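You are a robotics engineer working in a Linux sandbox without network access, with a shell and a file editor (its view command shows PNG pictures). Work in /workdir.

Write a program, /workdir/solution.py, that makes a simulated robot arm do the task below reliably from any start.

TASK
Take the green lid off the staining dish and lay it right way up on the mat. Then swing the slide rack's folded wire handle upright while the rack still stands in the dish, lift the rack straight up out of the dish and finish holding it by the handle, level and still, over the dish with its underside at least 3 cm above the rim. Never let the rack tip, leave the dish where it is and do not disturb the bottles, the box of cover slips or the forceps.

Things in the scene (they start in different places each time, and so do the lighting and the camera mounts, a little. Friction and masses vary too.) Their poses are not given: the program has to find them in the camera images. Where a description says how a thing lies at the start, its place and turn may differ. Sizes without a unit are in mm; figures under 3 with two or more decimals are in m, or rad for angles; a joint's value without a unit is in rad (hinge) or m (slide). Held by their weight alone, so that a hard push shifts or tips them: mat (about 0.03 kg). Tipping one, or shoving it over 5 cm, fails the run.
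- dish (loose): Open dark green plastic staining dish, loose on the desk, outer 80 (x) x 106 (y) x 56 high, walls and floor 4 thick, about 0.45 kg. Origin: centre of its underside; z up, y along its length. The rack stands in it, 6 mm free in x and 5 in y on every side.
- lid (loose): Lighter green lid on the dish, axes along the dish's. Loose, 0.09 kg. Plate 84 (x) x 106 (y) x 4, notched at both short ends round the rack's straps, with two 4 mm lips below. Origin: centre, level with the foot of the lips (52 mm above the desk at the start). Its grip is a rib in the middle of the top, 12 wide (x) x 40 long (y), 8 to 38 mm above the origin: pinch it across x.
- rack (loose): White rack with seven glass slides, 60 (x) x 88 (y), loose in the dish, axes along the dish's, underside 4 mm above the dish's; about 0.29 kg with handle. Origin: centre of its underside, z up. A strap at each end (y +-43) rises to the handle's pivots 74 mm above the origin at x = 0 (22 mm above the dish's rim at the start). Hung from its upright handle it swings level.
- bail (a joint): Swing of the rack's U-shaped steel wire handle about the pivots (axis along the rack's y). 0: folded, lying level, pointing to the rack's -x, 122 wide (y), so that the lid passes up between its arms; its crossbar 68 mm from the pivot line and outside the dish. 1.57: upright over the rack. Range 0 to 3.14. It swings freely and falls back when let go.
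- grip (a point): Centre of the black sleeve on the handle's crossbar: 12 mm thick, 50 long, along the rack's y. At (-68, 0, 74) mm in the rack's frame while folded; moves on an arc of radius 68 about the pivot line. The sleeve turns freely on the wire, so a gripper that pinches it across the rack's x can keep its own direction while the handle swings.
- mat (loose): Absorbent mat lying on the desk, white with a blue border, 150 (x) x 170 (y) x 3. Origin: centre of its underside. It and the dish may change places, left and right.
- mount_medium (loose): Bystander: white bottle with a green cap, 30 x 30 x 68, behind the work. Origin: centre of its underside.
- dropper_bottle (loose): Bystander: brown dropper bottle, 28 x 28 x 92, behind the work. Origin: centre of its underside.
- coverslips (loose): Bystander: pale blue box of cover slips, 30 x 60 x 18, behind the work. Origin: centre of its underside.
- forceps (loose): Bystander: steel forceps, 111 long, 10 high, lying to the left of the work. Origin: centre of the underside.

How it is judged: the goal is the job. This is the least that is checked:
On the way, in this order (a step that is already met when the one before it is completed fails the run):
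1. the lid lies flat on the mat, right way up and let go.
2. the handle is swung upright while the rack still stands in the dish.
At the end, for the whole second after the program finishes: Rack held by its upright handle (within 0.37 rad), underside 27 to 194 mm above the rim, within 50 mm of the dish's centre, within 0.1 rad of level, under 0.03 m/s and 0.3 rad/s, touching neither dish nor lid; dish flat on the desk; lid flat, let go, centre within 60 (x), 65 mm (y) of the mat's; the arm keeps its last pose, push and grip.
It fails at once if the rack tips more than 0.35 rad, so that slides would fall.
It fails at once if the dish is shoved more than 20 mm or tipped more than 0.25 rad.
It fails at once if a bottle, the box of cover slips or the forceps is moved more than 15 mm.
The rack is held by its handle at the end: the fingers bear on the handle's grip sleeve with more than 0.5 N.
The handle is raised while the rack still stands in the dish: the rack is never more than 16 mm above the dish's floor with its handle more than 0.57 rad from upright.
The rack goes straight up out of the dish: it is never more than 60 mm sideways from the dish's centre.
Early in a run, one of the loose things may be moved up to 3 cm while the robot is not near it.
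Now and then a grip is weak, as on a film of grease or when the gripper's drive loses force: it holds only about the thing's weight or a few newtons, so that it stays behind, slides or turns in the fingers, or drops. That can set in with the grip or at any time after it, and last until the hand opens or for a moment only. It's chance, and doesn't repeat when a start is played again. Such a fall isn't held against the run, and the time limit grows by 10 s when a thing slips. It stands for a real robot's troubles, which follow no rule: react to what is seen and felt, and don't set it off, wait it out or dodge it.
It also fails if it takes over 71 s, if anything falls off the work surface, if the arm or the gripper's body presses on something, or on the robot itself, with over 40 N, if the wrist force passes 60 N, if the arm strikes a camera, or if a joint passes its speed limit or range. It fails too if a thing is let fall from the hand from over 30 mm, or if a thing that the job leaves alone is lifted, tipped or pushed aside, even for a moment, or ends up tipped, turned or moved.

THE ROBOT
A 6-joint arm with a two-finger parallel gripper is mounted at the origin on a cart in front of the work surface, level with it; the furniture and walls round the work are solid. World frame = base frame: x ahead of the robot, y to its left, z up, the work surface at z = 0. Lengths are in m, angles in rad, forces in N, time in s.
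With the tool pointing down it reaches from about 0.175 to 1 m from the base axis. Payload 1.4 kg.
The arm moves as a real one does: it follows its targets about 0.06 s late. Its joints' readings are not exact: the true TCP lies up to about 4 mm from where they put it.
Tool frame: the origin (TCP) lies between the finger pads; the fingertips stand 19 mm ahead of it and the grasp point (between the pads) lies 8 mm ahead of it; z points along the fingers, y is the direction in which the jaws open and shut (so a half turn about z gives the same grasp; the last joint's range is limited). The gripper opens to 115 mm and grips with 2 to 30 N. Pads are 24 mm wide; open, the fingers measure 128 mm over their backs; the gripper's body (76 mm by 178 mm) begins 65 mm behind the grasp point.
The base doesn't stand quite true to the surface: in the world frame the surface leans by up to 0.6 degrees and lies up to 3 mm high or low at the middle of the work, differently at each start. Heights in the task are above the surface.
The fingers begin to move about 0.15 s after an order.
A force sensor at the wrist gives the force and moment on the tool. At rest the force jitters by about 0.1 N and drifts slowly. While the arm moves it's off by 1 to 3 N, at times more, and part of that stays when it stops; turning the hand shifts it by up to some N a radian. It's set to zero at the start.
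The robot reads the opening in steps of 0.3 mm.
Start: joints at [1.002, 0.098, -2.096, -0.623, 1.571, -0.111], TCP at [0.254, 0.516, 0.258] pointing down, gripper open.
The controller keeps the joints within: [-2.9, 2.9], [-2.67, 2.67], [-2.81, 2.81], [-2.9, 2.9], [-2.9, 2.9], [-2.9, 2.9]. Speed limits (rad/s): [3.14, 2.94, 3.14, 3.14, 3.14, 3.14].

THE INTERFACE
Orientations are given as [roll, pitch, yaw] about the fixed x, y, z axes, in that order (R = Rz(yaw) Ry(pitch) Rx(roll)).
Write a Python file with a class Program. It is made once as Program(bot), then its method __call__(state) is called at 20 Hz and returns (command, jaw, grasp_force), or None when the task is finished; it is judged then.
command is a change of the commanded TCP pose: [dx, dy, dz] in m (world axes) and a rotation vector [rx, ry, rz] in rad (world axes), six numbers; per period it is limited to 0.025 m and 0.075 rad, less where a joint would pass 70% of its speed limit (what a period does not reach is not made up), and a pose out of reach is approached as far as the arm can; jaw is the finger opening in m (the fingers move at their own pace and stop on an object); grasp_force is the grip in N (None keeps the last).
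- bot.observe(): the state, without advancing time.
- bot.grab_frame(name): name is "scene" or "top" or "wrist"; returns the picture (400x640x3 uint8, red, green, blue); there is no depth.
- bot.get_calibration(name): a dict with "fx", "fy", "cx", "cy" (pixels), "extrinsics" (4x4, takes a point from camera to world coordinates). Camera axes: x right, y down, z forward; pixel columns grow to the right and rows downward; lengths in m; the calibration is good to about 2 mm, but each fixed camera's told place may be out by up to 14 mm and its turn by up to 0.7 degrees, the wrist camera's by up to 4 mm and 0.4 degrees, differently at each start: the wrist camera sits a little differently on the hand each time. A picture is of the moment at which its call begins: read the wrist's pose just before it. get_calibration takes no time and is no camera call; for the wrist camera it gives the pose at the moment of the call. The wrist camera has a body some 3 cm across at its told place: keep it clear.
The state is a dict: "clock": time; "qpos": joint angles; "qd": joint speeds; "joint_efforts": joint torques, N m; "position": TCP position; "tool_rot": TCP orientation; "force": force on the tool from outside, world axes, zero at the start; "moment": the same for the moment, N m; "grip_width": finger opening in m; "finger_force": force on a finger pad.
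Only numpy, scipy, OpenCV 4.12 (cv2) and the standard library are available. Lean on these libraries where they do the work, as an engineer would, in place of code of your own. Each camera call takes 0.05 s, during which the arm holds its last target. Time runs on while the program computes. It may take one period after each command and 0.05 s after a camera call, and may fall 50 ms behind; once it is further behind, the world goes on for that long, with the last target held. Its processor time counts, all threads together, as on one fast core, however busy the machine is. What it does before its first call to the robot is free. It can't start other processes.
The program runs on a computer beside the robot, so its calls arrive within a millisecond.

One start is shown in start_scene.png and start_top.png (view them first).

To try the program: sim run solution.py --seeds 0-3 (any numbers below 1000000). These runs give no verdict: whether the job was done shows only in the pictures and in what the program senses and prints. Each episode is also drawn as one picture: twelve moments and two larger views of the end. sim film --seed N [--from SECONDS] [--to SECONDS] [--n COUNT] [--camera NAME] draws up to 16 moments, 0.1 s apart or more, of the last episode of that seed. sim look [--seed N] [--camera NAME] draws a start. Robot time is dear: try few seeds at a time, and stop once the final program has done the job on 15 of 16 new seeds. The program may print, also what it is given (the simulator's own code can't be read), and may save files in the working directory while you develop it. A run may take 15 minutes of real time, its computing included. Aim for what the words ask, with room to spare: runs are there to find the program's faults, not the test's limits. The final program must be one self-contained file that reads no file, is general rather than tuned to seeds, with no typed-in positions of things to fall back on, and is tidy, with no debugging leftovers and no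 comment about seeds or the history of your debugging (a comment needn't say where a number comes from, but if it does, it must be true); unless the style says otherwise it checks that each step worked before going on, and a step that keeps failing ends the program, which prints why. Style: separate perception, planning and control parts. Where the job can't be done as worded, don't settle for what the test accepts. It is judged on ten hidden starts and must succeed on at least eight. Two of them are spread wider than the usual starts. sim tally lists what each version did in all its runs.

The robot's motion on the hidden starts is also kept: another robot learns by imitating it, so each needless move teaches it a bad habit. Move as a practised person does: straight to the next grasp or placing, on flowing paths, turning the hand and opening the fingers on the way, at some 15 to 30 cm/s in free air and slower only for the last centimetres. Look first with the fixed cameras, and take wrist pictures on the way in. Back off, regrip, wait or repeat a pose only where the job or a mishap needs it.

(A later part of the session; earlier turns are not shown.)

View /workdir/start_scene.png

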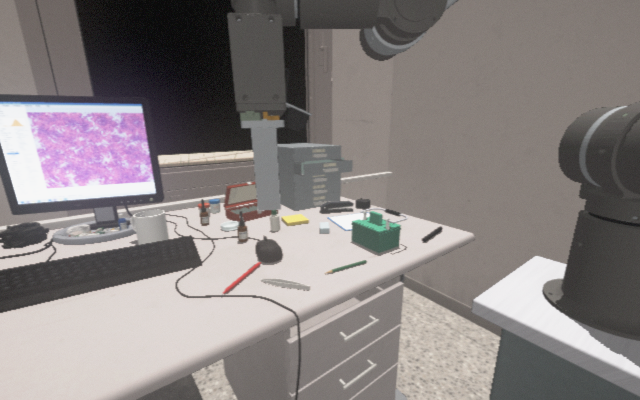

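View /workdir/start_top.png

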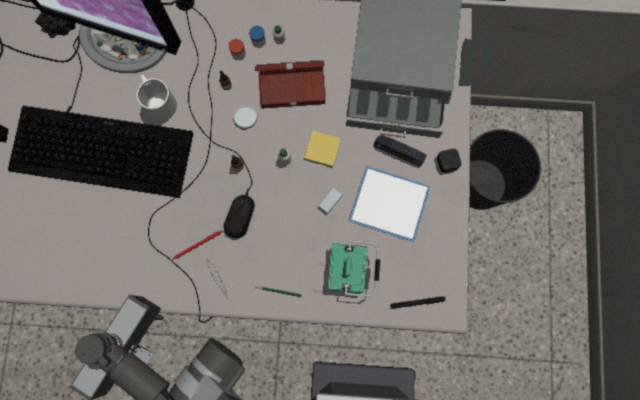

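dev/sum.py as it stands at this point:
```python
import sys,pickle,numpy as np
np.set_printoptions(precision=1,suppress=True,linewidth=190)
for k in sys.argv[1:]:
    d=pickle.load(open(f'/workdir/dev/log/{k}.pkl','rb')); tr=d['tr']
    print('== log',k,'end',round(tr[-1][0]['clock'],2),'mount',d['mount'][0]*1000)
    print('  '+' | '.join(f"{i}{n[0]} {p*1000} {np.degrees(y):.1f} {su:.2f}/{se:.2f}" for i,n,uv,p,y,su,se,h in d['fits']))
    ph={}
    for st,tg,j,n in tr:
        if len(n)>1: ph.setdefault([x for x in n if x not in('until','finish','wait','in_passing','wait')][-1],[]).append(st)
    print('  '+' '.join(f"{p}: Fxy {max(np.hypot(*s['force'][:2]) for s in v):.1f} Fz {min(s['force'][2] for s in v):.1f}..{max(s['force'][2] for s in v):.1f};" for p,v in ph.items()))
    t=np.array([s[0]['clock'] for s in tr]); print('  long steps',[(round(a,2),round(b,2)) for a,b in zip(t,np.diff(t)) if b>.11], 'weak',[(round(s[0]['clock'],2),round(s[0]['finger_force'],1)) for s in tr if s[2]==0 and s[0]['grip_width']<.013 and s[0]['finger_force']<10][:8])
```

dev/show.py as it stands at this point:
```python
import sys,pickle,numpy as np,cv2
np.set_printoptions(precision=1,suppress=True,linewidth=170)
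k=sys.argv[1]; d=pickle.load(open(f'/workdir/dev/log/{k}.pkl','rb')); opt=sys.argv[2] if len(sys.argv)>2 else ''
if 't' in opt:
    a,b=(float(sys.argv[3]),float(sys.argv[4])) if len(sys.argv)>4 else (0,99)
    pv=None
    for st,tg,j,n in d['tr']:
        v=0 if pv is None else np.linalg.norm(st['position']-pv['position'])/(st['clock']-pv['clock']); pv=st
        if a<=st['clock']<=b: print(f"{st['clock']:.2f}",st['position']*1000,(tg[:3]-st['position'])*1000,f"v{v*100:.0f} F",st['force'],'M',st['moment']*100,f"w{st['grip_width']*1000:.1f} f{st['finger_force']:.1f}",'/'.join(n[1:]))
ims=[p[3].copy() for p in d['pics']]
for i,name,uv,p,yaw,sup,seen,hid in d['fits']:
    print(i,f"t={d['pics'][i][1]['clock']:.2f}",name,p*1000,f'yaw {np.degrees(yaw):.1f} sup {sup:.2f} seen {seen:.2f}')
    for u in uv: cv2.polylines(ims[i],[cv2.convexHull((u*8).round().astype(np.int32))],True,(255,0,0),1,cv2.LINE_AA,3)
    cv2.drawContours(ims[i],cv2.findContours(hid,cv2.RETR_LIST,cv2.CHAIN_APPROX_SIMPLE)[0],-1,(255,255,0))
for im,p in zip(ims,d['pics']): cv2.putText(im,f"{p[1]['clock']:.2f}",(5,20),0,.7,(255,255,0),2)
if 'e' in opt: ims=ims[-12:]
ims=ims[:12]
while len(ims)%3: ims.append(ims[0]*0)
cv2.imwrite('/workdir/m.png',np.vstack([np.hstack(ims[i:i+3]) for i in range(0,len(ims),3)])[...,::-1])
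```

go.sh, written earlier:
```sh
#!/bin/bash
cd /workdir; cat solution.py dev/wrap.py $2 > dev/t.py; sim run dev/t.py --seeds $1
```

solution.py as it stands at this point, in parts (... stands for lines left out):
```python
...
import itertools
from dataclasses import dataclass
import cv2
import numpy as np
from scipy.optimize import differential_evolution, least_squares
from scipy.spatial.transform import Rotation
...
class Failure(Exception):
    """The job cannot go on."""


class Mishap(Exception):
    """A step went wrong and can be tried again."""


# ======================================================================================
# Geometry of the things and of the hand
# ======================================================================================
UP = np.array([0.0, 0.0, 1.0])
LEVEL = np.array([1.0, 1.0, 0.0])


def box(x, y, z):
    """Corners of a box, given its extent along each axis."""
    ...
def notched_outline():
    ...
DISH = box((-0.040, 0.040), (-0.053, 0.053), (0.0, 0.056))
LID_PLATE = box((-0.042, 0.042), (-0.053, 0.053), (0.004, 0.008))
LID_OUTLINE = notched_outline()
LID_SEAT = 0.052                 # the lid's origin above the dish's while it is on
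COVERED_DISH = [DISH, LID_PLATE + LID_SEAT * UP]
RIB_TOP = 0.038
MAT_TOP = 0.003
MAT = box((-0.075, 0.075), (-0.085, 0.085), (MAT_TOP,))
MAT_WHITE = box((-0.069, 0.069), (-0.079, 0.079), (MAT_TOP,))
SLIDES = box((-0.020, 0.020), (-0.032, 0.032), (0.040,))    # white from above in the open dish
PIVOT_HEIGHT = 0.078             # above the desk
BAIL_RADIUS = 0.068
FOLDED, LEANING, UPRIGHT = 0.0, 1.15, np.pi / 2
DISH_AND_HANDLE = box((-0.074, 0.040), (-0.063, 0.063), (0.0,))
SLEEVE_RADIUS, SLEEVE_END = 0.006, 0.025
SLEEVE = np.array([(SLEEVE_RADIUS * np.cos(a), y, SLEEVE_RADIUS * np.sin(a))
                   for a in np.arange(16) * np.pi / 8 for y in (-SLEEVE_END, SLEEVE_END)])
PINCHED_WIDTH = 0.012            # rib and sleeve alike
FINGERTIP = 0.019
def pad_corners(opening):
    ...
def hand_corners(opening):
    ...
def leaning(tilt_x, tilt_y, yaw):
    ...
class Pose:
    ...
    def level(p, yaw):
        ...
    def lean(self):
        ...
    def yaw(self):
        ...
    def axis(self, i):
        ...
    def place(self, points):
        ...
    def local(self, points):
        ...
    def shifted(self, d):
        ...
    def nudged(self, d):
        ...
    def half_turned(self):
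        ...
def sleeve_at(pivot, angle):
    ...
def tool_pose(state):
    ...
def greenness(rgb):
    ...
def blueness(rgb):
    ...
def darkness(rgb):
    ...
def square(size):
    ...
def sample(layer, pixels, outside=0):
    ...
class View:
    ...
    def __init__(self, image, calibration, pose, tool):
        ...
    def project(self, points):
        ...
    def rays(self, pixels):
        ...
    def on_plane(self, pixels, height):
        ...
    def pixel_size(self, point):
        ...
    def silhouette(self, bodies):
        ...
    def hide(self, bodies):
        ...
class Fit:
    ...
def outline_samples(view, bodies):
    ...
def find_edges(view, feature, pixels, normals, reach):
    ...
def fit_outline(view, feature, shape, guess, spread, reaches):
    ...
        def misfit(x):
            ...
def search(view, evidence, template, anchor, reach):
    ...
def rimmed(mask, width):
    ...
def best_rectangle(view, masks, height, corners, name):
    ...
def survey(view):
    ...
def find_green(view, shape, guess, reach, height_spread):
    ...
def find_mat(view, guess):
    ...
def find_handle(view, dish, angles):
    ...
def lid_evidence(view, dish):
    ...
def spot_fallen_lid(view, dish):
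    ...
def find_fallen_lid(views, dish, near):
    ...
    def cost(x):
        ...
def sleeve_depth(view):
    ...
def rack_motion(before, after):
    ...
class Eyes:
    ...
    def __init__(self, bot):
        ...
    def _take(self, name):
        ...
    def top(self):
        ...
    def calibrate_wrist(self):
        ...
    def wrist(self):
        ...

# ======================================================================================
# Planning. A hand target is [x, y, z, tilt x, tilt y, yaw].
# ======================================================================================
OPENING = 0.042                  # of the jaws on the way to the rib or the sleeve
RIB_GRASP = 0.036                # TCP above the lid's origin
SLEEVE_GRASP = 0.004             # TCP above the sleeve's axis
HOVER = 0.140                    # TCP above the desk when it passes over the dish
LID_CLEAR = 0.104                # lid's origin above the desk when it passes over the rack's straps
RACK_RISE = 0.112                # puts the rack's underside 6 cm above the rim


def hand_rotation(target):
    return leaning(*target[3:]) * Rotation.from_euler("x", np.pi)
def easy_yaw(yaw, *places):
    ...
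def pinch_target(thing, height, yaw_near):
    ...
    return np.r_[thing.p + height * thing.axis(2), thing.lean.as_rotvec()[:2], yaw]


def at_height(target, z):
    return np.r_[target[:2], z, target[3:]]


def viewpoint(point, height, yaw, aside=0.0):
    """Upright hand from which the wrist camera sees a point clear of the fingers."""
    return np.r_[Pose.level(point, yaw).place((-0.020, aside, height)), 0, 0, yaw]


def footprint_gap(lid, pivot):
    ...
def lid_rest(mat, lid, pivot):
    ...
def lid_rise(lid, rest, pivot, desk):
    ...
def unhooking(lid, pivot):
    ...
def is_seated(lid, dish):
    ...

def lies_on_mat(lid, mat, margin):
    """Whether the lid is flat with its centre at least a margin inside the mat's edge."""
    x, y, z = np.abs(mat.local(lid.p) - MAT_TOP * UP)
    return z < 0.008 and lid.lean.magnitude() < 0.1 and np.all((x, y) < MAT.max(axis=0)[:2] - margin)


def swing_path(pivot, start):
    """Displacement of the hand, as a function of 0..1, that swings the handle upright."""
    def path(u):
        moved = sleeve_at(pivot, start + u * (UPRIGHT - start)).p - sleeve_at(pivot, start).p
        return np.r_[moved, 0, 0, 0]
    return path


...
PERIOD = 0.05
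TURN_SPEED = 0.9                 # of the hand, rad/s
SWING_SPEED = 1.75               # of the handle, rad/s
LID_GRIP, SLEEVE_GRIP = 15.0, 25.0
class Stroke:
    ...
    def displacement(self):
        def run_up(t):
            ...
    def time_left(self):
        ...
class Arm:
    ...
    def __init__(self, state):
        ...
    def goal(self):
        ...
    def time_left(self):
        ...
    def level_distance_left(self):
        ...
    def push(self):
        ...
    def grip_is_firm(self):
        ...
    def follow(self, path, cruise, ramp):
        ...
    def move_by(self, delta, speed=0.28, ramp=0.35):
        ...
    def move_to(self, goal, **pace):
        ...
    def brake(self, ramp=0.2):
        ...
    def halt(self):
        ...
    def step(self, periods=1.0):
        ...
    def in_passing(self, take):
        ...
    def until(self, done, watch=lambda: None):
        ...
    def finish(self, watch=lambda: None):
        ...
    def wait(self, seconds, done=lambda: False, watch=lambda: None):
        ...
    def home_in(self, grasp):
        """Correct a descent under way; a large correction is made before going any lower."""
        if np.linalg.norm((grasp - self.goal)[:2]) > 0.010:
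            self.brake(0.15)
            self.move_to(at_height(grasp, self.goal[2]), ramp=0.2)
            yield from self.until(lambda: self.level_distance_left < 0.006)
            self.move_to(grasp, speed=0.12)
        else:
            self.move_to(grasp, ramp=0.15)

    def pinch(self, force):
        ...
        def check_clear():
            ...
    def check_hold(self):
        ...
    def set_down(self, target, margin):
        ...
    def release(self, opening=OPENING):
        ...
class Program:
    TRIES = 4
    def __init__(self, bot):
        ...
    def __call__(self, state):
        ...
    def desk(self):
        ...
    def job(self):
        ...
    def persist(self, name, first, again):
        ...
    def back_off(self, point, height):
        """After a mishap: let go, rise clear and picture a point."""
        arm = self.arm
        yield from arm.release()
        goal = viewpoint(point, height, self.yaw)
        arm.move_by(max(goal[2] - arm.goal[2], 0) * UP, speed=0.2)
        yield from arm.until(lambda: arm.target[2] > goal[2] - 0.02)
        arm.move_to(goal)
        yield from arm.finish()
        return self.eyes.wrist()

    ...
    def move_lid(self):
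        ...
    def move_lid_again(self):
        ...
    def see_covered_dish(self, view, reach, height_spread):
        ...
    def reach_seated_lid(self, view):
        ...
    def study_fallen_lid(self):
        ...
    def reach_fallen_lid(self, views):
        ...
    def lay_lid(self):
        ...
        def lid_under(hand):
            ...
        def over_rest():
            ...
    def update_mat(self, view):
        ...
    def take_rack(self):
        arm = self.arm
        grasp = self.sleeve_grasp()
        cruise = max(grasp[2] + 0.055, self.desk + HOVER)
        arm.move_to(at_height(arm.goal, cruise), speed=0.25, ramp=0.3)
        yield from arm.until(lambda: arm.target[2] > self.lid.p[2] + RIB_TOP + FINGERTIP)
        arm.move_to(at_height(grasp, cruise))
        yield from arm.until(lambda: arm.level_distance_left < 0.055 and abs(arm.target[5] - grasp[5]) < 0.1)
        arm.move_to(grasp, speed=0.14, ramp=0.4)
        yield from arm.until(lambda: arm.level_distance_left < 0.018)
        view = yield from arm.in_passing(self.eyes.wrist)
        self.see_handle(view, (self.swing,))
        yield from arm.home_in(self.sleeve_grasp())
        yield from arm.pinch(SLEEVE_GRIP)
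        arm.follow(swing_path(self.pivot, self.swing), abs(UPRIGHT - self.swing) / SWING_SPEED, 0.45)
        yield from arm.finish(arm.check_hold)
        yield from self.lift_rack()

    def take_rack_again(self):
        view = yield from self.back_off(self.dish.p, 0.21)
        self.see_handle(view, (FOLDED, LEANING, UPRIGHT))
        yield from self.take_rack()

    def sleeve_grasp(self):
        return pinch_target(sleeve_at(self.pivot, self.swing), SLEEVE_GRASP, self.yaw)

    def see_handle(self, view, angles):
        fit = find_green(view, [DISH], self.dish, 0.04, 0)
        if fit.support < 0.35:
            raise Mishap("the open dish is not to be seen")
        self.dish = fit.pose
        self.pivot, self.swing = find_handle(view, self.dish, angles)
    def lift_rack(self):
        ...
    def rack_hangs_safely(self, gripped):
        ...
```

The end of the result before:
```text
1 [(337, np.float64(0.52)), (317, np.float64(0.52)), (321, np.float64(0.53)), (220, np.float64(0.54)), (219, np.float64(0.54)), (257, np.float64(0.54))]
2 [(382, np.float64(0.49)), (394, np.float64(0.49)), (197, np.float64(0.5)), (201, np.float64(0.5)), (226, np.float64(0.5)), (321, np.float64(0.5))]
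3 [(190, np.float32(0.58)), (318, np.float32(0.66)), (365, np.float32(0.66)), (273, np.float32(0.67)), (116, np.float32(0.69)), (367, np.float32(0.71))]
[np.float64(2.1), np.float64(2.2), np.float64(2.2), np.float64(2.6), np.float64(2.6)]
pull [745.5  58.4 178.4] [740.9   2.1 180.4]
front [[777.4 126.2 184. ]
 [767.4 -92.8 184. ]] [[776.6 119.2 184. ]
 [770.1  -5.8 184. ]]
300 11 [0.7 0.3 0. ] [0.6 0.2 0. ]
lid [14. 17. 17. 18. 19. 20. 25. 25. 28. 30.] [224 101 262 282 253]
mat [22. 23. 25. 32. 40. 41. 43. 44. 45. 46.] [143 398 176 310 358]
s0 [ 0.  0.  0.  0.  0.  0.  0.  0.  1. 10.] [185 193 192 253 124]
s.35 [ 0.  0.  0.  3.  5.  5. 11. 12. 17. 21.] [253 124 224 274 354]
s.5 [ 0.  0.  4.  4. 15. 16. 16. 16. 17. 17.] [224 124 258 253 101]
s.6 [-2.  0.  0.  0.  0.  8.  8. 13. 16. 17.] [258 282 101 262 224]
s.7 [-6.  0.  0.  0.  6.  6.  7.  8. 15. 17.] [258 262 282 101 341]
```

```bash
cd /workdir/dev; cat >> clear.py <<'E'
print()
bad=R[np.argsort(R[:,3:].min(1))[:14],0]
for s,p,yaw,m,_ in S:
    if s in bad: print(s,p[:2]*1000,'handle dir',round(np.degrees((yaw+2*np.pi)%(2*np.pi)-np.pi)),R[R[:,0]==s][0,1:].round())
for L,k,c0 in ((.6,1,0),(.7,1,0),(.75,1,0),(.6,1.5,0),(.7,1.5,.2),(.65,2,.3),(.7,2,.3),(.75,1.5,.3),(.65,2.5,.4)):
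    G=[]
    for s,p,yaw,m,_ in S:
        di=Pose.level(p,yaw); y=pinch_target(di,0,easy_yaw(1.113,p,m))[5]; pv=di.shifted(PIVOT_HEIGHT*UP)
        c=-di.axis(0)@p/np.linalg.norm(p); lean=L*np.clip(k*(c-c0),0,1); g=99
        if p[0]>.55:
          for u in np.linspace(0,1,6):
            sl=sleeve_at(pv,u*UPRIGHT); P=Pose(sl.p,sl.rot*Rotation.from_euler('y',lean*(1-u))); g=min(g,gap(pinch_target(P,SLEEVE_GRASP,y)))
            if u==0: g=min(g,*[gap(pinch_target(P,h,y)) for h in(.02,.04,.06)])
        G.append(g)
    print(L,k,c0,np.sort(G)[:12].round(),[S[i][0] for i in np.argsort(G)[:4]])
E
python3 clear.py | tail -24
```

```text

185 [590.2 -26.1] handle dir 28 [ 57. 141.   0.  17.  30.  40.  50.]
354 [616.3  65.6] handle dir -44 [ 36. 178.   1.   5.  16.  22.  30.]
101 [629.5  25.6] handle dir 158 [ 17. 170.  81.  39.  15.   0.   0.]
224 [632.8  -2.4] handle dir -14 [ 14. 184.   0.   0.   0.   0.   7.]
193 [591.3  80.8] handle dir -21 [ 63. 179.   0.  21.  35.  45.  55.]
258 [657.1  66.8] handle dir -99 [ 20. 166.  22.  11.   4.  -2.  -6.]
192 [621.  134.9] handle dir 5 [ 55. 170.   0.  23.  37.  47.  52.]
124 [621.4  10.2] handle dir -15 [ 25. 117.   0.   0.   0.   8.  18.]
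282 [633.1  44.2] handle dir -178 [ 18. 152.  86.  41.  17.   0.   0.]
341 [619.9 -46.5] handle dir -146 [ 38. 169. 105.  59.  34.  16.   6.]
262 [628.5  21.3] handle dir -164 [ 17. 129.  82.  39.  16.   0.   0.]
253 [636.8  -9.5] handle dir 48 [ 19. 229.   0.   0.   4.   8.  15.]
357 [601.2   5.8] handle dir 21 [ 43. 122.   0.   5.  18.  27.  36.]
274 [606.9  35. ] handle dir 1 [ 44. 139.   0.   3.  17.  26.  37.]
0.6 1 0 [ 0.  1.  5.  7. 17. 18. 22. 22. 23. 24. 25. 26.] [224, 253, 124, 354]
0.7 1 0 [ 1.  5. 12. 15. 20. 22. 23. 24. 28. 29. 31. 32.] [253, 224, 354, 124]
0.75 1 0 [ 3. 10. 14. 20. 21. 22. 23. 28. 28. 33. 33. 33.] [253, 224, 354, 124]
0.6 1.5 0 [ 0.  7.  8. 20. 21. 22. 23. 24. 24. 25. 28. 33.] [224, 253, 124, 283]
0.7 1.5 0.2 [ 3.  7. 13. 15. 18. 22. 23. 27. 28. 32. 32. 33.] [253, 224, 354, 188]
0.65 2 0.3 [ 2.  2. 12. 13. 13. 22. 23. 23. 26. 28. 29. 29.] [253, 224, 354, 188]
0.7 2 0.3 [ 4.  7. 13. 14. 18. 22. 23. 27. 28. 30. 32. 33.] [253, 224, 188, 354]
0.75 1.5 0.3 [ 1.  8. 12. 12. 22. 23. 23. 23. 27. 29. 31. 33.] [253, 354, 224, 188]
0.65 2.5 0.4 [ 1.  2.  9. 12. 13. 20. 21. 22. 23. 25. 28. 29.] [253, 224, 354, 188]
```

```bash
cd /workdir; python3 - <<'E'
s=open('solution.py').read()
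def rep(a,b):
    global s
    assert s.count(a)==1,a
    s=s.replace(a,b)
a=s.index("def swing_path"); b=s.index("# ======================================================================================\n# Control")
s=s[:a]+'''def sleeve_grasp(pivot, angle, yaw_near):
    """Hand on the sleeve at a swing angle.

    Where the handle points away from the robot, the hand leans back over the dish, which keeps its
    wide body out of what stands behind the work. It straightens as the handle comes up.
    """
    outwards = -pivot.axis(0)[:2] @ pivot.p[:2] / np.linalg.norm(pivot.p[:2])
    lean = SLEEVE_LEAN * np.clip(1.4 * outwards, 0, 1) * max(1 - angle / UPRIGHT, 0)
    sleeve = Pose(sleeve_at(pivot, angle).p, pivot.rot * Rotation.from_euler("y", lean))
    return pinch_target(sleeve, SLEEVE_GRASP, yaw_near)


def swing_path(pivot, start, yaw_near):
    """Displacement of the hand, as a function of 0..1, that swings the handle upright."""
    first = sleeve_grasp(pivot, start, yaw_near)
    return lambda u: sleeve_grasp(pivot, start + u * (UPRIGHT - start), yaw_near) - first


'''+s[b:]
rep("HOVER = 0.140 ","SLEEVE_LEAN = 0.7                # most that the hand leans about the sleeve\nHOVER = 0.140 ")
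rep('''def viewpoint(''','''def drawn_back(target, z):
    """The target moved along the fingers' direction to a height."""
    axis = leaning(*target[3:]).apply(UP)
    return target + np.r_[axis * (z - target[2]) / axis[2], 0, 0, 0]


def viewpoint(''')
rep('''            self.move_to(at_height(grasp, self.goal[2]), ramp=0.2)
            yield from self.until(lambda: self.level_distance_left < 0.006)
''','''            self.move_to(drawn_back(grasp, self.goal[2]), ramp=0.2)
            yield from self.until(lambda: self.level_distance_left < 0.006)
''')
rep('''        arm.move_by(max(goal[2] - arm.goal[2], 0) * UP, speed=0.2)
''','''        arm.move_to(drawn_back(arm.goal, max(goal[2], arm.goal[2])), speed=0.2)
''')
a=s.index("        grasp = self.sleeve_grasp()"); b=s.index("        yield from arm.finish(arm.check_hold)\n        yield from self.lift_rack()")
s=s[:a]+'''        grasp = sleeve_grasp(self.pivot, self.swing, self.yaw)
        cruise = max(grasp[2] + 0.055, self.desk + HOVER)
        arm.move_to(at_height(arm.goal, cruise), speed=0.25, ramp=0.3)
        yield from arm.until(lambda: arm.target[2] > self.lid.p[2] + RIB_TOP + FINGERTIP)
        arm.move_to(drawn_back(grasp, cruise))
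        yield from arm.until(lambda: arm.time_left < 0.34)
        arm.move_to(grasp, speed=0.14, ramp=0.4)
        yield from arm.wait(0.15)
        view = yield from arm.in_passing(self.eyes.wrist)
        self.see_handle(view, (self.swing,))
        yield from arm.home_in(sleeve_grasp(self.pivot, self.swing, self.yaw))
        yield from arm.pinch(SLEEVE_GRIP)
        arm.follow(swing_path(self.pivot, self.swing, self.yaw), abs(UPRIGHT - self.swing) / SWING_SPEED, 0.45)
'''+s[b:]
rep('''    def sleeve_grasp(self):
        return pinch_target(sleeve_at(self.pivot, self.swing), SLEEVE_GRASP, self.yaw)

''','')
rep('''        self.see_handle(view, (FOLDED, LEANING, UPRIGHT))''','''        self.see_handle(view, (FOLDED, PART_WAY, UPRIGHT))''')
rep("FOLDED, LEANING, UPRIGHT = ","FOLDED, PART_WAY, UPRIGHT = ")
open('solution.py','w').write(s)
E
for s in 2000 224 253 318; do dev/go.sh $s | grep -v drawn; done; python3 dev/sum.py 44 45 46 47; python3 dev/show.py 44 t 6.6 9.8 | cut -c1-150; sim film --seed 2000 --from 6.8 --to 9.6 --n 8 --camera scene
```

View /workdir/m.png

```text
seed 2000: ran (12.4 s)
  peaks (forces smoothed over 0.04 s; joint_speed as a share of its limit): {'wrist_N': 7.71, 'joint_speed': 0.45}
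  printed:
    Done: the lid lies on the mat and the rack hangs by its handle over the dish.
    log 44 d1.8 d1.9 d1.9 m0.13 d1.9 m0.08
1 run
seed 224: ran (12.5 s)
  peaks (forces smoothed over 0.04 s; joint_speed as a share of its limit): {'wrist_N': 11.43, 'joint_speed': 0.44}
  printed:
    Done: the lid lies on the mat and the rack hangs by its handle over the dish.
    log 45 d0.9 d1.2 d1.3 m0.21 d1.2 m0.07
1 run
seed 253: ran (12.75 s)
  peaks (forces smoothed over 0.04 s; joint_speed as a share of its limit): {'wrist_N': 13.06, 'joint_speed': 0.43}
  printed:
    Done: the lid lies on the mat and the rack hangs by its handle over the dish.
    log 46 d4.8 d4.9 d4.9 m0.25 d4.9 m0.09
1 run
seed 318: ran (11.7 s)
  peaks (forces smoothed over 0.04 s; joint_speed as a share of its limit): {'wrist_N': 8.39, 'joint_speed': 0.37}
  printed:
    Done: the lid lies on the mat and the rack hangs by its handle over the dish.
    log 47 d1.6 d2.3 d2.4 m0.07 d2.2 m0.30
1 run
== log 44 end 11.05 mount [  73.3    7.8 -129.6]
  0g [622.8  68.2   0. ] 164.7 0.78/1.00 | 1d [254.7 517.3 257.9] 63.7 1.00/1.00 | 2g [620.2  59.7   0. ] 164.2 0.89/0.65 | 2b [514.  184.3   0. ] 177.3 1.00/0.94 | 3g [617.9  60.9   2.4] 164.4 0.87/0.75 | 3d [685.2  43.   80.4] 164.6 0.95/1.00 | 4g [591.2  92.6 106. ] 164.4 0.87/0.72 | 4b [513.9 183.4   2.4] 177.5 0.76/0.78 | 5g [515.6 184.2   5.2] 164.5 0.86/0.72 | 5b [513.3 184.3   2.4] 177.4 0.94/0.72 | 6g [617.2  57.3   2.4] 164.6 0.88/0.79 | 6d [686.1  41.8  80.4] 164.7 0.55/1.00
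  move_lid: Fxy 2.8 Fz -1.1..1.3; pinch: Fxy 1.2 Fz -0.8..1.1; lay_lid: Fxy 2.9 Fz -2.1..0.3; set_down: Fxy 1.2 Fz -2.2..0.3; release: Fxy 1.6 Fz 0.8..9.0; take_rack: Fxy 1.5 Fz -2.7..1.9; lift_rack: Fxy 0.8 Fz -3.6..-1.9; rack_hangs_safely: Fxy 0.3 Fz -3.1..-2.6;
  long steps [(np.float64(0.0), np.float64(0.15))] weak []
== log 45 end 11.15 mount [  75.9    5.4 -131.6]
  0g [621.9   6.    0. ] 166.0 0.76/1.00 | 1d [256.4 513.4 255.5] 64.1 1.00/1.00 | 2g [635.2  -2.   -0. ] 166.0 0.96/0.66 | 2b [472.3  77.3   0. ] 14.9 1.00/0.86 | 3g [634.5  -1.9  -0.1] 166.0 0.86/0.76 | 3d [702.3 -18.5  77.9] 166.1 0.69/1.00 | 4g [585.3  22.2 103. ] 166.0 0.73/0.74 | 4b [479.8  53.8  -0.1] 14.9 1.00/0.72 | 5g [481.1  54.    4.3] 166.0 0.85/0.71 | 5b [480.1  54.1  -0.1] 14.9 0.75/0.72 | 6g [634.4  -2.   -0.1] 166.2 0.92/0.80 | 6d [702.4 -18.5  77.9] 166.1 0.75/1.00
  move_lid: Fxy 2.0 Fz -1.0..1.0; pinch: Fxy 1.1 Fz -0.8..1.1; lay_lid: Fxy 1.8 Fz -2.2..0.1; set_down: Fxy 1.8 Fz -2.2..0.2; release: Fxy 2.3 Fz -1.0..12.8; take_rack: Fxy 1.3 Fz -2.9..1.9; lift_rack: Fxy 0.8 Fz -4.3..-2.2; rack_hangs_safely: Fxy 0.2 Fz -3.3..-2.9;
  long steps [(np.float64(0.0), np.float64(0.15))] weak []
== log 46 end 11.4 mount [  71.7    8.2 -132. ]
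  0g [626.5 -25.2   0. ] 48.3 0.82/1.00 | 1d [254.  518.2 255.1] 63.7 0.95/1.00 | 2g [642.9 -11.1   0. ] 49.4 0.77/0.64 | 2b [456.1 106.3   0. ] 9.5 0.58/0.81 | 3g [640.4 -10.4  -3.2] 49.3 0.87/0.78 | 3d [685.8  40.8  74.8] -130.5 0.95/1.00 | 4g [557.3  42.7 100.8] 49.4 0.78/0.72 | 4b [454.3 107.9  -3.2] 9.5 1.00/0.50 | 5g [456.6 109.4   0.9] 49.2 0.86/0.71 | 5b [455.2 107.4  -3.2] 9.4 0.83/0.73 | 6g [640.9 -12.2  -3.2] 49.1 0.68/0.64 | 6d [687.9  41.   74.8] -130.2 0.85/1.00
  move_lid: Fxy 2.1 Fz -1.0..1.0; pinch: Fxy 1.3 Fz -1.3..1.2; lay_lid: Fxy 2.0 Fz -2.4..0.1; set_down: Fxy 1.8 Fz -1.8..0.6; release: Fxy 2.7 Fz -1.3..14.3; take_rack: Fxy 2.4 Fz -3.2..2.0; lift_rack: Fxy 1.5 Fz -4.0..-2.3; rack_hangs_safely: Fxy 0.8 Fz -3.2..-2.9;
  long steps [(np.float64(0.0), np.float64(0.15))] weak []
== log 47 end 10.35 mount [  74.2    6.9 -130.5]
  0g [520.5 200.7   0. ] 0.7 0.82/1.00 | 1d [254.9 515.5 256.2] 63.7 1.00/1.00 | 2g [535.8 201.1   0. ] 0.8 0.86/0.62 | 2b [564.4  35.    0. ] -0.3 0.67/0.20 | 3g [535.5 200.4  -1.8] 0.7 0.86/0.76 | 3d [467.1 199.1  76.2] 0.4 0.82/1.00 | 4g [538.7 160.6 101.7] 1.1 0.76/0.73 | 4b [549.1  13.7  -1.8] -0.1 1.00/0.12 | 5b [533.2  15.8  -0. ] -0.1 0.63/1.00 | 6g [550.4  15.8   2. ] 0.7 0.85/0.72 | 6b [548.   13.4  -1.8] 0.0 0.95/0.72 | 7g [536.8 200.9  -1.8] 0.8 0.93/0.86 | 7d [467.4 199.1  76.2] 0.8 0.84/1.00
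  move_lid: Fxy 1.7 Fz -1.0..1.0; pinch: Fxy 0.9 Fz -0.9..1.0; lay_lid: Fxy 2.8 Fz -1.7..0.1; update_mat: Fxy 3.0 Fz -1.6..-1.2; set_down: Fxy 2.9 Fz -1.7..0.5; release: Fxy 1.6 Fz -0.9..8.4; take_rack: Fxy 1.4 Fz -2.2..5.0; lift_rack: Fxy 1.1 Fz -4.5..5.8; rack_hangs_safely: Fxy 0.2 Fz -3.8..-3.8;
  long steps [(np.float64(0.0), np.float64(0.15))] weak []
6.60 [543.5 157.6 147.7] [ 13.6 -18.7  -5.4] v27 F [1.1 0.4 1.4] M [2.2 7.8 2. ] w42.0 f0.0 persist/take_rack/until
6.65 [551.2 149.3 151.3] [ 13.6 -18.6  -8.9] v24 F [ 0.2 -0.4  1.9] M [1.8 7.9 0.6] w42.0 f0.0 persist/take_rack/until
6.70 [558.5 140.8 151.4] [ 14.  -18.3  -9.1] v22 F [-0.1 -0.7  0.8] M [ 2.2 11.2  1. ] w42.0 f0.0 persist/take_rack/until
6.75 [565.4 132.4 149.5] [ 14.8 -18.   -7.2] v22 F [ 0.3 -0.7  0.4] M [ 4.  13.8  2.2] w42.0 f0.0 persist/take_rack/until
6.80 [572.4 124.1 147.3] [ 15.7 -17.8  -4.9] v22 F [-0.4 -0.1  0.8] M [ 4.  16.5  1.6] w42.0 f0.0 persist/take_rack/until
6.85 [579.3 115.7 145.4] [ 16.5 -17.6  -3. ] v22 F [0.4 0.1 0.3] M [ 5.  20.5  1.6] w42.0 f0.0 persist/take_rack/until
6.90 [586.4 107.5 144.3] [ 17.1 -17.6  -1.9] v22 F [-0.2 -0.4  0.3] M [ 4.7 23.8  1.7] w42.0 f0.0 persist/take_rack/until
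6.95 [594.1  99.3 144. ] [ 17.2 -17.5  -1.6] v22 F [ 0.1 -0.3 -0.2] M [ 5.8 23.9  1.2] w42.0 f0.0 persist/take_rack/until
7.00 [601.8  91.2 144. ] [ 16.8 -17.1  -1.7] v22 F [ 0.6 -0.4  0.1] M [ 6.8 25.1  1.3] w42.0 f0.0 persist/take_rack/wait
7.05 [609.6  83.1 144. ] [ 15.6 -15.7  -2.2] v22 F [0.8 0.3 0.4] M [ 7.1 26.   1.4] w42.0 f0.0 persist/take_rack/wait
7.10 [617.1  75.3 143.5] [ 14.  -13.3  -3. ] v22 F [ 1.5 -0.2  0.2] M [ 5.9 27.4 -0.5] w42.0 f0.0 persist/take_rack/wait
7.15 [623.9  68.3 142.2] [ 14.3 -11.4  -5.3] v20 F [1.1 0.4 0.4] M [ 4.7 29.1  0.3] w42.0 f0.0 persist/take_rack/in_passing
7.20 [630.   62.5 140. ] [14.  -8.1 -8.9] v17 F [ 0.8 -0.1 -0.1] M [ 7.2 33.7  0.1] w42.0 f0.0 persist/take_rack/in_passing
7.30 [639.2  55.5 132.7] [ 8.8 -2.3 -6.4] v14 F [ 0.6 -0.2 -0.8] M [ 8.5 35.9  1.7] w42.0 f0.0 persist/take_rack/pinch/until
7.35 [642.4  54.2 130. ] [10.  -2.3 -9. ] v9 F [-0.2 -0.4  0.2] M [ 7.3 34.2  1. ] w42.0 f0.0 persist/take_rack/pinch/until
7.40 [646.7  53.1 127.1] [ 10.3  -2.9 -11.5] v11 F [0.1 0.  1.1] M [ 6.7 32.8  0.9] w42.0 f0.0 persist/take_rack/pinch/until
7.45 [651.5  52.1 122.9] [ 10.2  -3.4 -12.7] v13 F [ 0.3 -0.1  1. ] M [ 8.2 32.5  2.4] w42.0 f0.0 persist/take_rack/pinch/until
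7.50 [656.4  50.8 118.1] [  9.8  -3.5 -13.2] v14 F [ 1.2 -0.4  0.8] M [ 8.8 33.   2.5] w42.0 f0.0 persist/take_rack/pinch/until
7.55 [661.2  49.3 112.9] [  9.3  -3.2 -13.3] v15 F [ 0.9 -0.4  0.5] M [ 7.8 32.6  2.3] w42.0 f0.0 persist/take_rack/pinch/until
7.60 [665.8  47.8 107.4] [  8.6  -2.8 -12.6] v15 F [ 0.8 -0.2 -0.4] M [ 8.5 33.4  1.2] w42.0 f0.0 persist/take_rack/pinch/until
7.65 [670.2  46.5 101.9] [  7.6  -2.4 -11.2] v14 F [ 0.5 -0.2  0.4] M [ 8.4 33.   2.9] w42.0 f0.0 persist/take_rack/pinch/until
7.70 [674.2  45.4  96.7] [ 6.1 -2.  -9.2] v13 F [-0.1 -0.2 -0. ] M [ 7.9 34.   0.8] w42.0 f0.0 persist/take_rack/pinch/until
7.75 [677.7  44.4  92. ] [ 4.5 -1.5 -6.7] v12 F [ 0.3 -0.7 -0.7] M [ 7.8 33.9  1.9] w42.0 f0.0 persist/take_rack/pinch/finish/until
7.80 [680.4  43.6  88.1] [ 2.7 -1.  -4.1] v10 F [ 0.6 -0.4 -0.1] M [ 8.3 33.2  1.6] w42.0 f0.0 persist/take_rack/pinch/finish/until
7.85 [682.2  43.1  85.2] [ 1.3 -0.5 -1.7] v7 F [ 0.7 -0.2 -0.4] M [ 7.2 33.8  1. ] w42.0 f0.0 persist/take_rack/pinch/finish/until
7.90 [683.2  42.7  83.6] [ 0.4 -0.2 -0.1] v4 F [ 0.6 -0.3 -0.2] M [ 7.4 34.   1.3] w42.0 f0.0 persist/take_rack/pinch/finish/until
7.95 [683.5  42.6  83.1] [ 0.1 -0.1  0.4] v1 F [ 0.4 -0.3 -0.2] M [ 7.2 34.9  1.4] w38.5 f0.0 persist/take_rack/pinch/finish/until
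8.00 [683.6  42.6  83.2] [ 0.1 -0.1  0.2] v0 F [ 0.5 -0.4  0.1] M [ 7.5 33.5  1.6] w32.3 f0.0 persist/take_rack/pinch/wait
8.05 [683.6  42.6  83.6] [ 0.  -0.1 -0.1] v1 F [ 0.4 -0.3  0.2] M [ 7.  34.1  1.3] w24.6 f0.0 persist/take_rack/pinch/wait
8.10 [683.6  42.6  83.9] [-0.  -0.1 -0.4] v1 F [ 0.4 -0.3  0.4] M [ 6.8 32.8  0.9] w17.0 f0.0 persist/take_rack/pinch/wait
8.15 [683.7  42.6  84. ] [-0.  -0.1 -0.5] v0 F [ 0.9 -0.8 -0. ] M [ 3.9 27.3  0. ] w11.5 f25.0 persist/take_rack/finish/until
8.20 [683.7  42.6  84.1] [-0.  -0.1 -0.1] v0 F [ 0.5 -0.2 -0.3] M [10.  34.7  2.1] w11.5 f25.0 persist/take_rack/finish/until
8.25 [683.7  42.7  84.1] [-0.  -0.2  1. ] v0 F [ 0.5 -0.5 -0.3] M [ 7.2 33.9  0.4] w11.5 f25.0 persist/take_rack/finish/until
8.30 [683.6  42.8  83.9] [ 0.  -0.3  3.3] v0 F [ 0.6 -0.2 -0.4] M [ 7.8 32.3  1.1] w11.5 f25.0 persist/take_rack/finish/until
8.35 [683.3  42.9  83.5] [ 0.1 -0.3  6.7] v1 F [ 0.8 -0.  -0.8] M [ 9.2 32.8  1.8] w11.5 f25.0 persist/take_rack/finish/until
8.40 [682.9  42.9  83.9] [ 0.1 -0.2 10.2] v1 F [ 0.6  0.  -0.9] M [11.7 34.4  2.4] w11.5 f25.0 persist/take_rack/finish/until
8.45 [682.4  43.   85.6] [-0.2 -0.1 13.3] v4 F [ 0.7  0.2 -1.1] M [12.  33.8  3. ] w11.5 f25.0 persist/take_rack/finish/until
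8.50 [681.8  43.1  88.8] [-0.8  0.1 15.5] v6 F [ 1.  -0.1 -1.3] M [12.5 32.   2.1] w11.5 f25.0 persist/take_rack/finish/until
8.55 [681.   43.3  93.4] [-1.8  0.4 16.5] v9 F [ 1.4 -0.5 -1.2] M [12.6 30.1  2. ] w11.5 f25.0 persist/take_rack/finish/until
8.60 [679.8  43.6  99.3] [-2.9  0.7 16. ] v12 F [ 1.  -0.2 -1. ] M [13.7 34.1  3.2] w11.5 f25.0 persist/take_rack/finish/until
8.65 [678.2  44.  106.1] [-4.   1.1 14.5] v14 F [ 0.6 -0.7 -1.4] M [12.6 34.2  1.6] w11.5 f25.0 persist/take_rack/finish/until
8.70 [676.2  44.6 113.3] [-5.2  1.4 12.3] v15 F [ 0.8 -0.9 -0.5] M [ 9.7 32.3  2.6] w11.5 f25.0 persist/take_rack/finish/until
8.75 [673.8  45.3 120. ] [-6.4  1.6 10.1] v14 F [ 0.4 -0.6 -0.7] M [ 9.1 28.4  1.4] w11.5 f25.0 persist/take_rack/finish/until
8.80 [670.9  46.2 126. ] [-7.5  1.8  8.4] v13 F [ 0.5 -0.3 -0.3] M [ 8.8 26.2  1.6] w11.5 f25.0 persist/take_rack/finish/until
8.85 [667.5  47.1 131.1] [-8.3  2.   7.1] v12 F [ 0.4 -0.1 -0.7] M [ 9.2 23.4  1.4] w11.5 f25.0 persist/take_rack/finish/until
8.90 [663.6  48.2 135.5] [-8.9  2.2  6.2] v12 F [ 0.3 -0.3 -0.6] M [ 9.4 18.5  1.5] w11.5 f25.0 persist/take_rack/finish/until
8.95 [658.9  49.4 139.1] [-9.1  2.4  5.6] v12 F [ 0.3 -0.3 -0.9] M [10.5 16.2  1.6] w11.5 f25.0 persist/take_rack/finish/until
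9.00 [654.1  50.6 142.3] [-9.3  2.5  4.9] v12 F [ 0.2 -0.7 -1.4] M [ 8.8 18.3  2.4] w11.5 f25.0 persist/take_rack/finish/until
9.05 [649.1  52.  145.1] [-9.5  2.5  4.1] v12 F [ 0.7 -0.8 -1.7] M [ 7.4 17.1  1.5] w11.5 f25.0 persist/take_rack/finish/until
9.10 [643.9  53.3 147.5] [-9.3  2.5  3.1] v12 F [ 0.3 -0.  -1.4] M [10.3 19.   0.5] w11.5 f25.0 persist/take_rack/finish/until
9.15 [638.7  54.7 149.6] [-8.4  2.4  2. ] v12 F [ 0.1  0.1 -2.1] M [ 2.9 16.8  0.9] w11.5 f25.0 persist/take_rack/finish/until
9.20 [633.8  56.  151.4] [-7.2  2.1  0.7] v11 F [-0.2  0.1 -2.6] M [ 0.1 13.2  1.1] w11.5 f25.0 persist/take_rack/finish/until
9.25 [629.6  57.2 152.8] [-5.7  1.6 -0.6] v9 F [ 0.1 -0.1 -2.7] M [2.1 6.8 1.3] w11.5 f25.0 persist/take_rack/finish/until
9.30 [626.1  58.2 153.8] [-4.1  1.1 -1.5] v7 F [-0.1 -0.6 -2.2] M [0.2 5.2 2.5] w11.5 f25.0 persist/take_rack/finish/until
9.35 [623.4  58.9 154.2] [-2.5  0.7 -1.8] v6 F [-0.3 -0.5 -2.5] M [-1.2  4.1  2.4] w11.5 f25.0 persist/take_rack/finish/until
9.40 [621.6  59.4 154.1] [-1.   0.3 -1.8] v4 F [ 0.2 -0.6 -2.5] M [-1.5  1.9  1.8] w11.5 f25.0 persist/take_rack/finish/until
9.45 [620.4  59.7 153.8] [ 0.1 -0.  -1.4] v3 F [-0.  -0.4 -2.4] M [-1.8  0.3  1.5] w11.5 f25.0 persist/take_rack/finish/until
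9.50 [619.9  59.9 153.3] [ 0.7 -0.2 -0.8] v2 F [ 0.4 -0.4 -2.9] M [-1.2  1.8  2.7] w11.5 f25.0 persist/take_rack/lift_rack/until
9.60 [619.8  59.9 152.7] [ 0.8 -0.2  0.2] v1 F [ 0.3  0.1 -2.6] M [-0.3 -0.9  1.4] w11.5 f25.0 persist/take_rack/lift_rack/until
9.65 [619.8  59.9 152.4] [ 0.7 -0.2  1.4] v1 F [ 0.3 -0.1 -2.6] M [-1.9 -0.4  1.2] w11.5 f25.0 persist/take_rack/lift_rack/until
9.70 [619.8  59.9 152.3] [ 0.8 -0.2  3.3] v0 F [ 0.3 -0.2 -2.5] M [-1.5 -1.3  1.2] w11.5 f25.0 persist/take_rack/lift_rack/until
9.75 [619.7  59.9 152.3] [ 0.8 -0.1  6. ] v0 F [ 0.1 -0.1 -3. ] M [-1.1 -0.6  2. ] w11.5 f25.0 persist/take_rack/lift_rack/until
9.80 [619.5  59.8 153.2] [ 1.  -0.1  8.9] v2 F [ 0.5 -0.  -3.1] M [-1.  -0.9  2.1] w11.5 f25.0 persist/take_rack/lift_rack/until
0 t=0.00 greenness [622.8  68.2   0. ] yaw 164.7 sup 0.78 seen 1.00
1 t=0.05 darkness [254.7 517.3 257.9] yaw 63.7 sup 1.00 seen 1.00
2 t=2.00 greenness [620.2  59.7   0. ] yaw 164.2 sup 0.89 seen 0.65
2 t=2.00 blueness [514.  184.3   0. ] yaw 177.3 sup 1.00 seen 0.94
3 t=2.55 greenness [617.9  60.9   2.4] yaw 164.4 sup 0.87 seen 0.75
3 t=2.55 darkness [685.2  43.   80.4] yaw 164.6 sup 0.95 seen 1.00
4 t=4.15 greenness [591.2  92.6 106. ] yaw 164.4 sup 0.87 seen 0.72
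4 t=4.15 blueness [513.9 183.4   2.4] yaw 177.5 sup 0.76 seen 0.78
5 t=5.90 greenness [515.6 184.2   5.2] yaw 164.5 sup 0.86 seen 0.72
5 t=5.90 blueness [513.3 184.3   2.4] yaw 177.4 sup 0.94 seen 0.72
6 t=7.20 greenness [617.2  57.3   2.4] yaw 164.6 sup 0.88 seen 0.79
6 t=7.20 darkness [686.1  41.8  80.4] yaw 164.7 sup 0.55 seen 1.00
picture: /workdir/pics/part_0_2000.png
```

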